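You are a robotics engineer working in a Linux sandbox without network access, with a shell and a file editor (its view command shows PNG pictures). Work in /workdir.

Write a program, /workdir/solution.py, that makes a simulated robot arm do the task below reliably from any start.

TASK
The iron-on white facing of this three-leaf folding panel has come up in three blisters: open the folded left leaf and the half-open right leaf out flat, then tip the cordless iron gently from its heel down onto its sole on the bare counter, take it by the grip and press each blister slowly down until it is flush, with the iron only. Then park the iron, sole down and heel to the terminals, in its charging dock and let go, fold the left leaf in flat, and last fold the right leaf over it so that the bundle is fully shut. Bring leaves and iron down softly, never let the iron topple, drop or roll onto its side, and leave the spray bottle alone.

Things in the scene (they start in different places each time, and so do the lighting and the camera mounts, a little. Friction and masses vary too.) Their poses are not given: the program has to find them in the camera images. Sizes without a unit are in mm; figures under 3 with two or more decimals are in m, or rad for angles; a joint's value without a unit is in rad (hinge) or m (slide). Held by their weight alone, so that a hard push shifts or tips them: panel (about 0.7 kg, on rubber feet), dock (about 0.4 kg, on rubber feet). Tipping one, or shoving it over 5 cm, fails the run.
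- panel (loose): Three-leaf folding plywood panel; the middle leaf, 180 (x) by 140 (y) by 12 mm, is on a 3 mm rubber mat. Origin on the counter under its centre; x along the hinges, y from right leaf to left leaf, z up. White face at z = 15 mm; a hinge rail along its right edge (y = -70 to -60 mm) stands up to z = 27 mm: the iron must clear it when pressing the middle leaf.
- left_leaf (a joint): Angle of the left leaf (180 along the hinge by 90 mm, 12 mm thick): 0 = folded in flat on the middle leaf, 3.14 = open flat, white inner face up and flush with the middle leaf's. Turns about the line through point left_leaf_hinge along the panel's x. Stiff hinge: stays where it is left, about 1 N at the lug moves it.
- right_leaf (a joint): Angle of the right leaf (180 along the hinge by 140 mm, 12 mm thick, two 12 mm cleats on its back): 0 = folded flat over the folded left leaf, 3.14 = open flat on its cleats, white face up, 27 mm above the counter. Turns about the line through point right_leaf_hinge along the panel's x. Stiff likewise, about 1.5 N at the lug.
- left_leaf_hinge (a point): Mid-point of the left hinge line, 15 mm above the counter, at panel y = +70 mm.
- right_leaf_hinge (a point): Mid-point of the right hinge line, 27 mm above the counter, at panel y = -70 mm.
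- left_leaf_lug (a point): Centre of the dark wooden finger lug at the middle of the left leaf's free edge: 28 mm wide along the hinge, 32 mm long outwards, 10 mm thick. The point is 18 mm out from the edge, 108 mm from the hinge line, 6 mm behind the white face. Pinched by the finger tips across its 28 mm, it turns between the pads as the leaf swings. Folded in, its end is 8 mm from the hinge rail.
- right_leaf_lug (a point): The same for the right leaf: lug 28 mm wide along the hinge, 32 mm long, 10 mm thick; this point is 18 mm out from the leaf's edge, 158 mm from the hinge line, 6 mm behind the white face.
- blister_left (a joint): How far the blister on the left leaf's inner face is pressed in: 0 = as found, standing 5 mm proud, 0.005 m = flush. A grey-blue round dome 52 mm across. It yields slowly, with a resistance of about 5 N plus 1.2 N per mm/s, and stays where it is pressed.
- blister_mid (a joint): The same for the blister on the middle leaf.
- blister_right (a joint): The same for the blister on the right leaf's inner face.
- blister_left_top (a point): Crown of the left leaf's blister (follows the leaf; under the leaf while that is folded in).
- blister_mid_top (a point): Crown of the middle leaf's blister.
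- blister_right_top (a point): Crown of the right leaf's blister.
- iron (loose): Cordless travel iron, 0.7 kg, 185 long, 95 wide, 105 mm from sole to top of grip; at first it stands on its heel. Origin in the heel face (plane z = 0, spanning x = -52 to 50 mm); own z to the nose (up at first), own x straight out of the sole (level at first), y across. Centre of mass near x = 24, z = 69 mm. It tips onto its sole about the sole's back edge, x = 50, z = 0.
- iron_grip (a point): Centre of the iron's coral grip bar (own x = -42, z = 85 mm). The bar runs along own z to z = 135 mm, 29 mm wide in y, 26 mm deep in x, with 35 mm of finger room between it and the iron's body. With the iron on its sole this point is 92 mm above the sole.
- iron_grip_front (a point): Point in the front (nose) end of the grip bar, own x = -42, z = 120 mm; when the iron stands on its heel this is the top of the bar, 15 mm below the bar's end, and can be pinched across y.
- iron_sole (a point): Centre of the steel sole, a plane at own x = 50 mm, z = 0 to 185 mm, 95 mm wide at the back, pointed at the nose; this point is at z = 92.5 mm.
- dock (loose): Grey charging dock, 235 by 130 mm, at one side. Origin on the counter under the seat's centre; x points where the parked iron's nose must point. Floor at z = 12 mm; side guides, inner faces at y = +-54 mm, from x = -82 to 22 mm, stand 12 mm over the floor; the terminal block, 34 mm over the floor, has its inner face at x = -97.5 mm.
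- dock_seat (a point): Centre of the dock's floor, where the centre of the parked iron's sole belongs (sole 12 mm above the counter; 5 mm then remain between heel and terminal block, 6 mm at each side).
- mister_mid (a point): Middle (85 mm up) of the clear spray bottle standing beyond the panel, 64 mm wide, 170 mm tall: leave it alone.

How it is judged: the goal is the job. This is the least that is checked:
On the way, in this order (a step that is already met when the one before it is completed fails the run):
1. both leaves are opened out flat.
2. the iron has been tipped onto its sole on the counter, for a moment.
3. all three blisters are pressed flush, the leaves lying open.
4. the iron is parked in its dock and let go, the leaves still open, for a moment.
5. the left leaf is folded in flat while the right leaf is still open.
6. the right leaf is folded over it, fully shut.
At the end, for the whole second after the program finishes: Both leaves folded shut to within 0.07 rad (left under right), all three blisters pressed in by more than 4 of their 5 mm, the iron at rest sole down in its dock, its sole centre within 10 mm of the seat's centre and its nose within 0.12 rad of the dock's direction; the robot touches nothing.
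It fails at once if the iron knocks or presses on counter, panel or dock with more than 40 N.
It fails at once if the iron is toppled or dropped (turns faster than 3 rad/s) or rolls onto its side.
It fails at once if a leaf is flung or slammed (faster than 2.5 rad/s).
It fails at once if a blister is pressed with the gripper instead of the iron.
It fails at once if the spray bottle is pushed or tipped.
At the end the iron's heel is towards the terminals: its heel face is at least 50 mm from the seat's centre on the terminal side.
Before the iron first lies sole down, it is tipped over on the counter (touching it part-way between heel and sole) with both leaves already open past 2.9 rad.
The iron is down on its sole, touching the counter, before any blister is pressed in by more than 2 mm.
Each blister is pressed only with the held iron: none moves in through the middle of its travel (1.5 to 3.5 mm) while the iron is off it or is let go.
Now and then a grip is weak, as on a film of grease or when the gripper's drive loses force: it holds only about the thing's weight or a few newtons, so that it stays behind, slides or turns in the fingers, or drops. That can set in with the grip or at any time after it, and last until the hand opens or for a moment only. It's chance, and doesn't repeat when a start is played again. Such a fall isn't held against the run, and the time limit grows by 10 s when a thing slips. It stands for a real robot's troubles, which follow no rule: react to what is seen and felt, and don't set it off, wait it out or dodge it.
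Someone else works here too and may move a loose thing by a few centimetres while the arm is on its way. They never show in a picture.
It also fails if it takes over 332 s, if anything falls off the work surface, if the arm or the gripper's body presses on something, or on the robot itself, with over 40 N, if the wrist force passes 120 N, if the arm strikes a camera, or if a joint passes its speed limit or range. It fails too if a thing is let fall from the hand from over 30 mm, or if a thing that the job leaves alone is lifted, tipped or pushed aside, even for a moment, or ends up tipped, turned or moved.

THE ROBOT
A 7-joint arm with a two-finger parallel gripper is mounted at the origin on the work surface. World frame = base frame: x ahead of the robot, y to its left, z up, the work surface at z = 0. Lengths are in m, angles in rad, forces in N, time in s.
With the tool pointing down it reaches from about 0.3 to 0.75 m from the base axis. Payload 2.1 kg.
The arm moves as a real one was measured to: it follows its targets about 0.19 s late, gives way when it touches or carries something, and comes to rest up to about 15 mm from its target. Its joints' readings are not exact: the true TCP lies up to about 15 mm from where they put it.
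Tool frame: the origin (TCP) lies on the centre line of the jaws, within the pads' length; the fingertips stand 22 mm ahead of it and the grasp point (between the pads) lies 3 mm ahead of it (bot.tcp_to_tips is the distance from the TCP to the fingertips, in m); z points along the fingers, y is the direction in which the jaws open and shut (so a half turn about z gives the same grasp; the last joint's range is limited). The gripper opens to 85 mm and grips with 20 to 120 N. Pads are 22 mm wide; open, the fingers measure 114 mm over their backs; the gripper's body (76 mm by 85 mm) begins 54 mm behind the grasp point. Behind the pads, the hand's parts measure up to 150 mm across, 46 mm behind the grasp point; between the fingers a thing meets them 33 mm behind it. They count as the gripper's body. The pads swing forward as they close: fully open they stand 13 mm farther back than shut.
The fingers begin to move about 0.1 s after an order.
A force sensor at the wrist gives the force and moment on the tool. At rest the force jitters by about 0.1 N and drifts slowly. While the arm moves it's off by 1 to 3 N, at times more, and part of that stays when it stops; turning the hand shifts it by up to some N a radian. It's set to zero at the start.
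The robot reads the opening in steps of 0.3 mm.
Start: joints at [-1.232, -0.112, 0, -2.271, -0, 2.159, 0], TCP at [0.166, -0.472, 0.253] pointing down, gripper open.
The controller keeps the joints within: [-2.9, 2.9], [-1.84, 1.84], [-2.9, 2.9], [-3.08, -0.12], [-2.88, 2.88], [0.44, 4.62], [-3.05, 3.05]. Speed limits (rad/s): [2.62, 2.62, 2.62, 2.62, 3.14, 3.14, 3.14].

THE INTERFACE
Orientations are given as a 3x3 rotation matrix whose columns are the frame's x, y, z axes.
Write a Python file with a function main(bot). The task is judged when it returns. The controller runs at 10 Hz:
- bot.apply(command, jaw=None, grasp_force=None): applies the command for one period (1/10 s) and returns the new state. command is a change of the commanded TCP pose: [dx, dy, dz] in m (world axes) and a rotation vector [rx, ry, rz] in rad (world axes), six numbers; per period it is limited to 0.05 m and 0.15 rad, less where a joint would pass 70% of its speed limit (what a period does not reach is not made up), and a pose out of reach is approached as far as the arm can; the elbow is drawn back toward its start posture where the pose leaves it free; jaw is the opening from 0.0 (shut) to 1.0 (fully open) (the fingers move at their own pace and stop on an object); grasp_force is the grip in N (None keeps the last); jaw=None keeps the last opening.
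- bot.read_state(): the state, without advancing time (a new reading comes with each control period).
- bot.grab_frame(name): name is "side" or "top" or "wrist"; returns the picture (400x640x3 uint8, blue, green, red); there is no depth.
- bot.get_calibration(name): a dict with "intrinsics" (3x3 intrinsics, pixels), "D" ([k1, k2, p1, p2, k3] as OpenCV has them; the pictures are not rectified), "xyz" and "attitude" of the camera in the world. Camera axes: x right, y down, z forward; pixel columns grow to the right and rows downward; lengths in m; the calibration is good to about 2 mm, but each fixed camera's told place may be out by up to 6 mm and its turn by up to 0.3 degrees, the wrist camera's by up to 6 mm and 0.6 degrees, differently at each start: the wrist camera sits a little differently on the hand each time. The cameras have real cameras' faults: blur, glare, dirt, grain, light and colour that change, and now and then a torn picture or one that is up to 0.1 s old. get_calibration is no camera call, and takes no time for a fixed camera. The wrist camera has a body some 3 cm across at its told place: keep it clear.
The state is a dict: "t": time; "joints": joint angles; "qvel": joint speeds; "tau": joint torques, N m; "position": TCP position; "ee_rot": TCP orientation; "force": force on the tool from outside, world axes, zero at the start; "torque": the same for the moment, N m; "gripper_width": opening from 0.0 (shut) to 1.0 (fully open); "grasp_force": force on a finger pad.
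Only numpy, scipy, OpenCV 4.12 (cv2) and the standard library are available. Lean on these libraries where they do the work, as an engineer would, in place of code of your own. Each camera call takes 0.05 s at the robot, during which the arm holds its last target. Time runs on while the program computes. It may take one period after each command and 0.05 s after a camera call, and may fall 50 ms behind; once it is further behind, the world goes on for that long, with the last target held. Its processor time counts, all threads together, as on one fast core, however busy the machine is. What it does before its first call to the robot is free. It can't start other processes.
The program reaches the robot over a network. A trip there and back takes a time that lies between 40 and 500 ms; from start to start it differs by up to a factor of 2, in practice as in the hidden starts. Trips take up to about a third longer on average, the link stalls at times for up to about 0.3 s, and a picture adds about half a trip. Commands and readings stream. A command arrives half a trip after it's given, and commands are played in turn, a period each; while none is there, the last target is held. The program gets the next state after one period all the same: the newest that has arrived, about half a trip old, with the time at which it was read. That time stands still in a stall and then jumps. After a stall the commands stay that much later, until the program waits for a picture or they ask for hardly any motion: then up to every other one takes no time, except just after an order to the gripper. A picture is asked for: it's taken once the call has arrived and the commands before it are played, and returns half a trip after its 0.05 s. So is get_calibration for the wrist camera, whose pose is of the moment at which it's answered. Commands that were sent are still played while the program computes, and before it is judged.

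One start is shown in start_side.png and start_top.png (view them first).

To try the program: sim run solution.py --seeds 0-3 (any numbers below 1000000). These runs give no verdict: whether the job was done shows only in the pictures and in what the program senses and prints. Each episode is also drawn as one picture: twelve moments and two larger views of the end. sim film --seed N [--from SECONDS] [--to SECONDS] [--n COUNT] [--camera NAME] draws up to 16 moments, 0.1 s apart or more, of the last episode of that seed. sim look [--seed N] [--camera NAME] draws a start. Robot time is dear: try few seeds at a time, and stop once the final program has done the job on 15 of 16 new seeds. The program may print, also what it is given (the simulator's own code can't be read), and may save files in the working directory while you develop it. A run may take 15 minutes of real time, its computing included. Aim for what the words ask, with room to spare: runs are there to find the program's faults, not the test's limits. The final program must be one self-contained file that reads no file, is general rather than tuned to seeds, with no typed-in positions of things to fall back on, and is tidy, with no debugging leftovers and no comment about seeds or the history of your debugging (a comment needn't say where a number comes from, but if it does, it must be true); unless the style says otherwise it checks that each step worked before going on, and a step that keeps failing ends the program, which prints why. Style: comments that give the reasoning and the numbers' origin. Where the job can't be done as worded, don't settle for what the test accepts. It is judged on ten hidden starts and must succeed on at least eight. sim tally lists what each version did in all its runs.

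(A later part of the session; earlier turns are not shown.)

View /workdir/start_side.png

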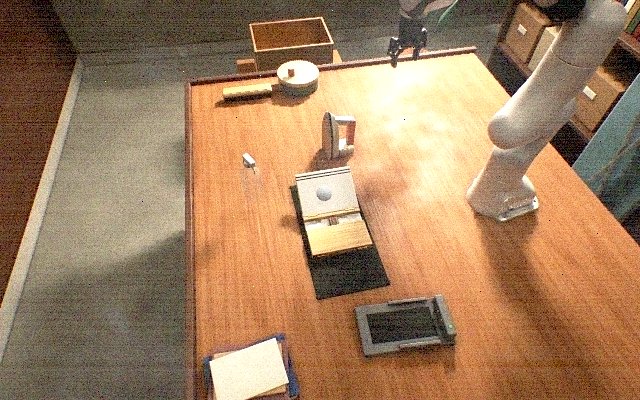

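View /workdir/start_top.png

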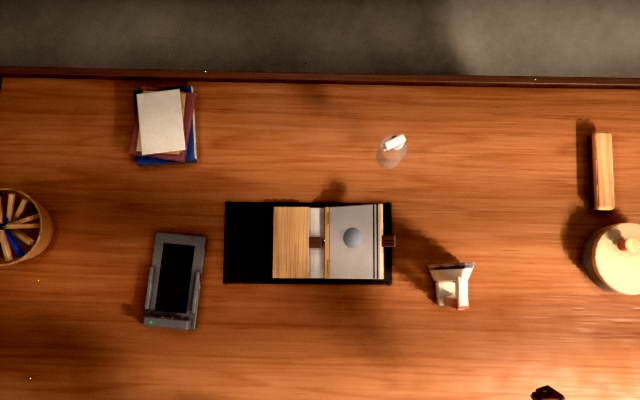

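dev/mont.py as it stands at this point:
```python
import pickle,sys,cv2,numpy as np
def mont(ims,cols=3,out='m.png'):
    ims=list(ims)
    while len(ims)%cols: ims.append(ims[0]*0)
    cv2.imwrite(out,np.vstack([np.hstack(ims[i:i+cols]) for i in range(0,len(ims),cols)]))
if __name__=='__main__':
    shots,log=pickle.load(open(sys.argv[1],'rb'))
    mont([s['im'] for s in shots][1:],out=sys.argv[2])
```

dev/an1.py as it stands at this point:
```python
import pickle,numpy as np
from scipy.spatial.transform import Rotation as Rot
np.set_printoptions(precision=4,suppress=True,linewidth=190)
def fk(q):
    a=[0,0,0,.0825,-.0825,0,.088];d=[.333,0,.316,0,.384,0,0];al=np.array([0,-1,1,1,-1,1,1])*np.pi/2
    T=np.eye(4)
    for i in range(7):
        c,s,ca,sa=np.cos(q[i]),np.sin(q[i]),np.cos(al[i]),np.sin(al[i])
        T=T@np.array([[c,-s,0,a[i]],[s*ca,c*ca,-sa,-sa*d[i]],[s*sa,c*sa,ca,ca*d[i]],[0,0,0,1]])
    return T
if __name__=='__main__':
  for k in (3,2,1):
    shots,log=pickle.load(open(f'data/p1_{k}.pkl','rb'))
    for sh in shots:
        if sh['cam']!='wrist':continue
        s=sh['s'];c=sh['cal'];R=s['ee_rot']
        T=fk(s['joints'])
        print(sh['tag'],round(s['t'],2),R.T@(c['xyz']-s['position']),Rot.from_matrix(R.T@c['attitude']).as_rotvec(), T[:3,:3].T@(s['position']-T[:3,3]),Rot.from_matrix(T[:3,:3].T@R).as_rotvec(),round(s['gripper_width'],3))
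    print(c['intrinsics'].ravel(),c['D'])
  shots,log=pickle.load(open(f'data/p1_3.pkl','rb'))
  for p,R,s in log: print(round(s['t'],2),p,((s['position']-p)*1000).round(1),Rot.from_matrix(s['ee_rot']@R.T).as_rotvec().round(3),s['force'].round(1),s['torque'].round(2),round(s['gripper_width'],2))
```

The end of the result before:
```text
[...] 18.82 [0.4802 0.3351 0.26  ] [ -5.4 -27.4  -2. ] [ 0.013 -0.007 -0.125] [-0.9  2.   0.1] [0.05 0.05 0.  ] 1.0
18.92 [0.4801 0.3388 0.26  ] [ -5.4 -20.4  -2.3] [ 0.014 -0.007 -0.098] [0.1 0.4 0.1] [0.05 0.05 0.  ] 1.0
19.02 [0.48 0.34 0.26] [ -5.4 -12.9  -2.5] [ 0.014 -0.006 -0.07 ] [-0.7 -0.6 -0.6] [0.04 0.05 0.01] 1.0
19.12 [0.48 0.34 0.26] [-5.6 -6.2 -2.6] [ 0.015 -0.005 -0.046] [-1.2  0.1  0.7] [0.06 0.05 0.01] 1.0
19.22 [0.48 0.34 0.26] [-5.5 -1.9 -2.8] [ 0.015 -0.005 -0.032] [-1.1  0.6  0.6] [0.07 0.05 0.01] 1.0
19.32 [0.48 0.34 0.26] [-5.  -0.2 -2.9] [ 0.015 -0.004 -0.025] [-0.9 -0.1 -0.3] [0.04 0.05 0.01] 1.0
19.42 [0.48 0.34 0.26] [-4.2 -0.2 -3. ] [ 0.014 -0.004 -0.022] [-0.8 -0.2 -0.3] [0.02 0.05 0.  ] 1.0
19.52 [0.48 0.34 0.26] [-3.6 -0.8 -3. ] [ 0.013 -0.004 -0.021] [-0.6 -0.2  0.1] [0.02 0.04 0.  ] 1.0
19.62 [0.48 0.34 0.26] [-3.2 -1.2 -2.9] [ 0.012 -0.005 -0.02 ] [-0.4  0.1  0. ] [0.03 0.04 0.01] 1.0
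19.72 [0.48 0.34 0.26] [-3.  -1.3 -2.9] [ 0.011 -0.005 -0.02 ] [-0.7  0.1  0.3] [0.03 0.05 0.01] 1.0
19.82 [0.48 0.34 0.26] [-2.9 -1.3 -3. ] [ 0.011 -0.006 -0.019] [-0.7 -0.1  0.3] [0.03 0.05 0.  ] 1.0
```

```bash
cd /workdir; cat > dev/zoom.py <<'E'
import pickle,sys,cv2,numpy as np
def crop(im,x0,y0,x1,y1,k,grid=20,gamma=1):
    c=cv2.resize(im[y0:y1,x0:x1],None,fx=k,fy=k,interpolation=cv2.INTER_CUBIC)
    c=((c/255.)**gamma*255).astype(np.uint8)
    for x in range(-(-x0//grid)*grid,x1,grid):
        X=int((x-x0+.5)*k);cv2.line(c,(X,0),(X,8),(0,255,0));cv2.putText(c,str(x),(X,20),0,.35,(0,255,0))
    for y in range(-(-y0//grid)*grid,y1,grid):
        Y=int((y-y0+.5)*k);cv2.line(c,(0,Y),(8,Y),(0,255,0));cv2.putText(c,str(y),(8,Y),0,.35,(0,255,0))
    return c
E
python3 -c "
import sys;sys.path.insert(0,'dev')
from zoom import *
S=[{s['tag']+s['cam']:s['im'] for s in pickle.load(open(f'data/p1_{k}.pkl','rb'))[0]} for k in (3,2,1)]
cv2.imwrite('m.png',np.vstack([np.hstack([crop(s['startwrist'],160,255,560,400,3,gamma=.6),crop(s['j0wrist'],270,255,430,400,3,gamma=.6)]) for s in S]))
cv2.imwrite('m1.png',np.hstack([crop(s['iron1wrist'],200,110,420,390,3) for s in S]))
"; for s in 4 5 6 7 8 9 10 11 12 13 14 15; do sim look --seed $s --camera top; done >/dev/null; python3 -c "
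import sys;sys.path.insert(0,'dev')
from mont import *
mont([cv2.imread(f'pics/look_{i}.png')[70:370,90:570] for i in range(6,18)],4,'m2.png')"
```

View /workdir/m.png

View /workdir/m1.png

View /workdir/m2.png

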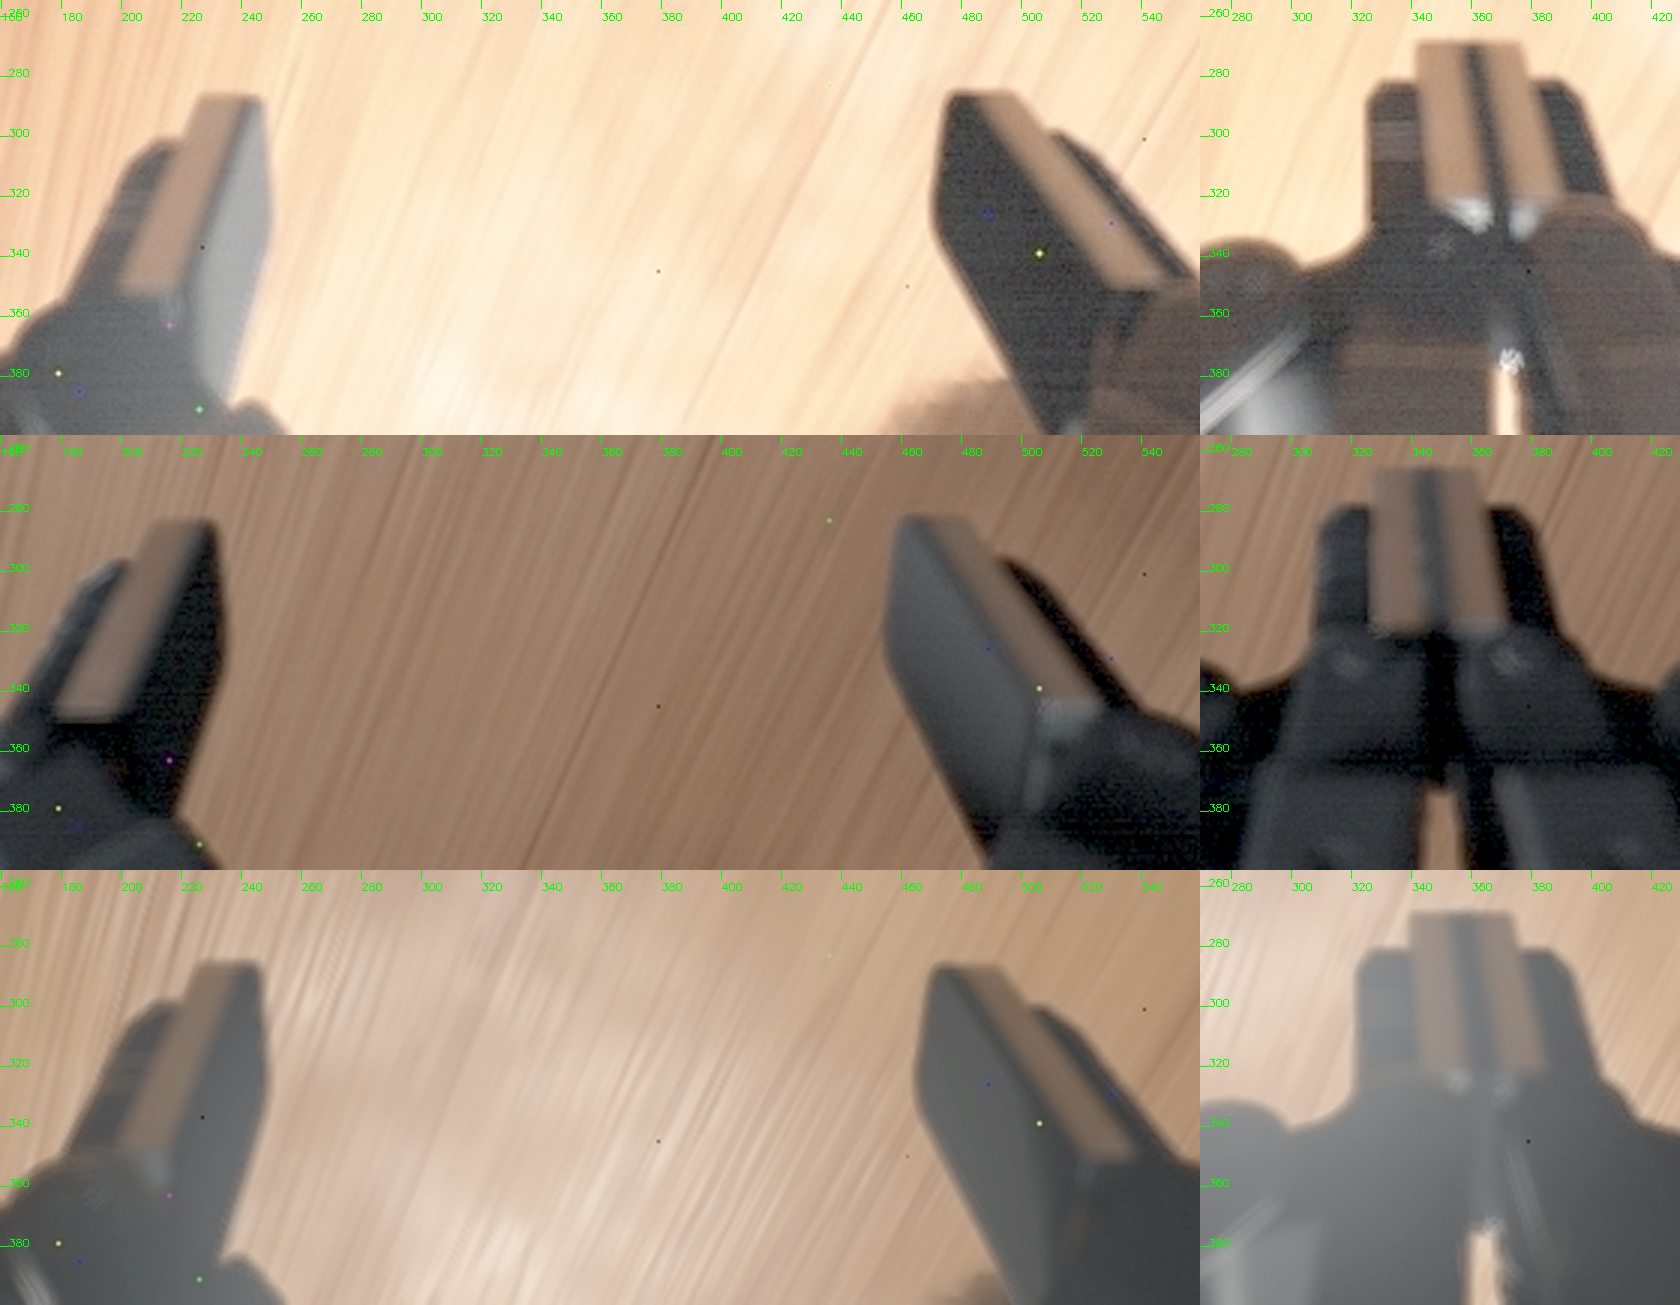

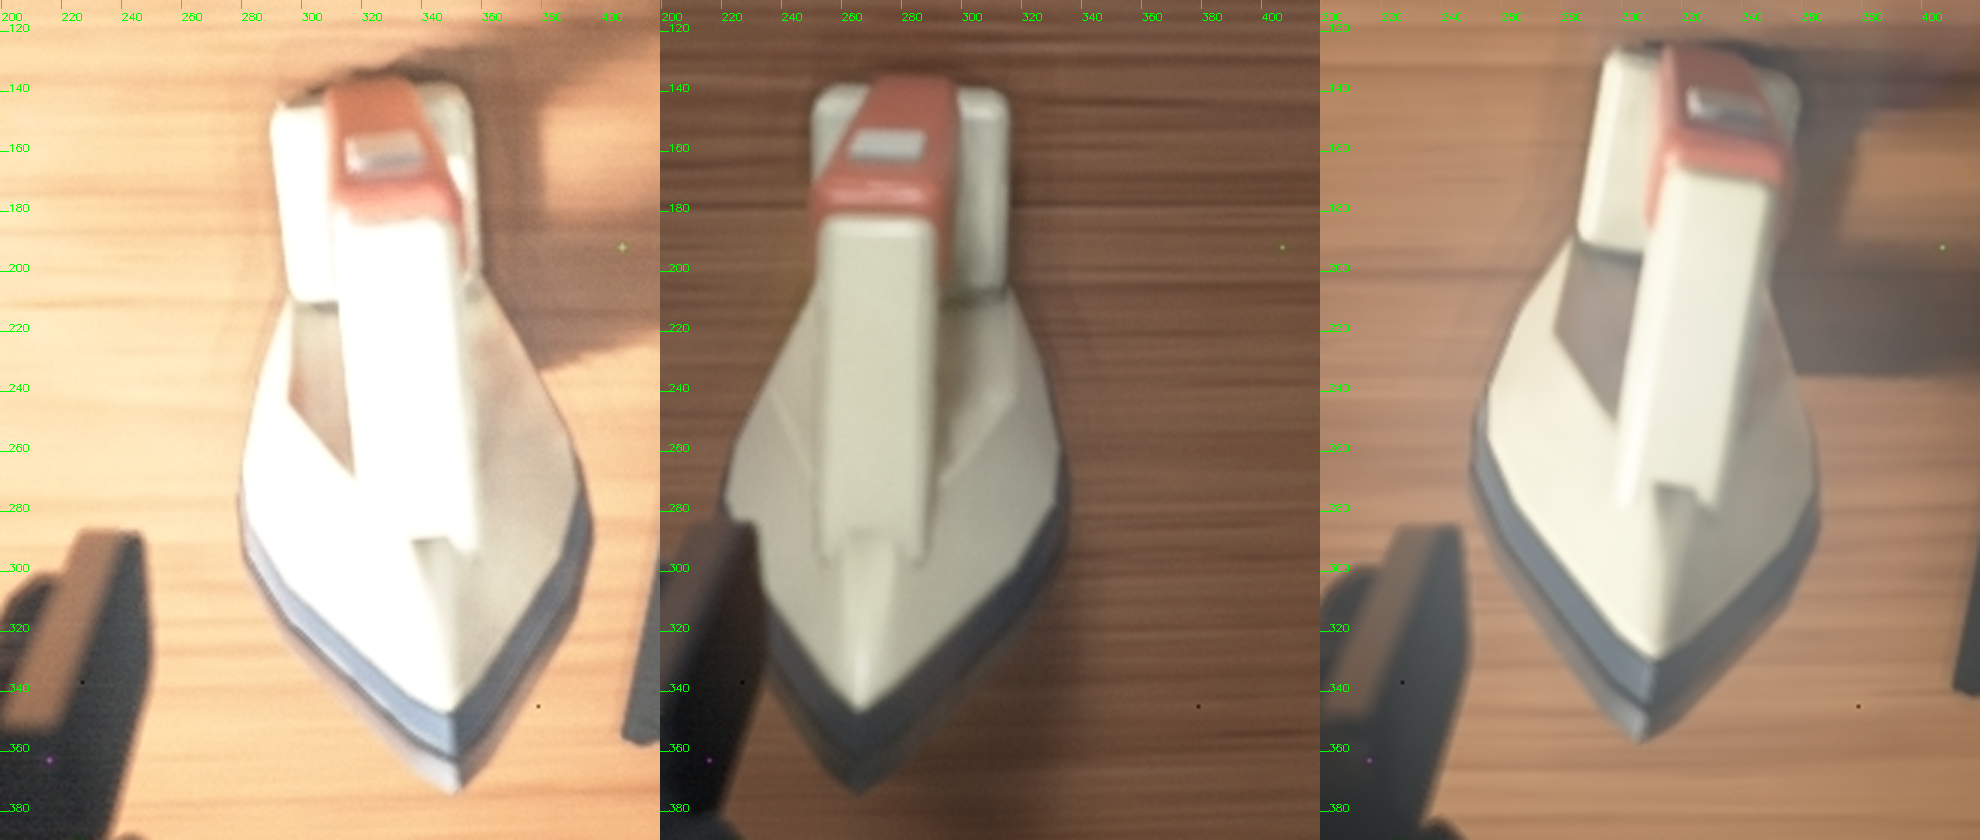

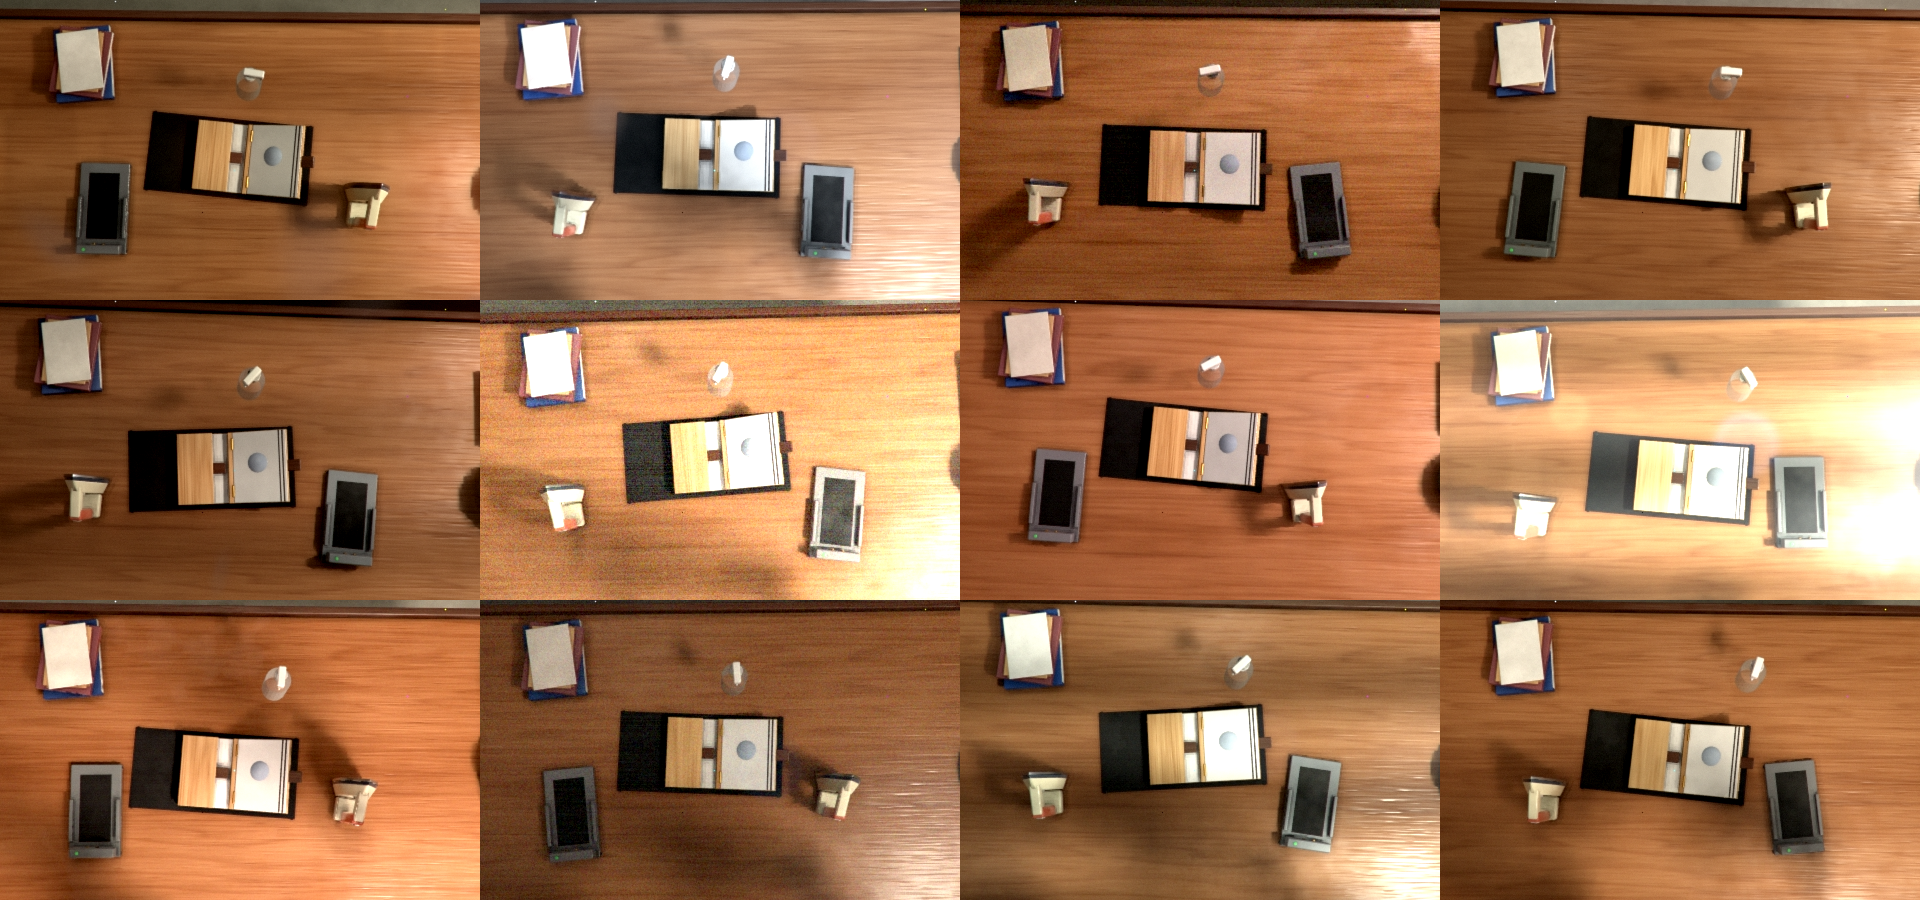

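```bash
cd /workdir; python3 -c "
import sys;sys.path.insert(0,'dev')
from zoom import *
S=[{s['tag']+s['cam']:s['im'] for s in pickle.load(open(f'data/p1_{k}.pkl','rb'))[0]} for k in (3,2,1)]
cv2.imwrite('m.png',crop(S[2]['panel0wrist'],40,60,600,350,3))
cv2.imwrite('m1.png',np.hstack([crop(s['dock0wrist'],220,0,460,280,2.5) for s in S]))
"
```

View /workdir/m.png

View /workdir/m1.png

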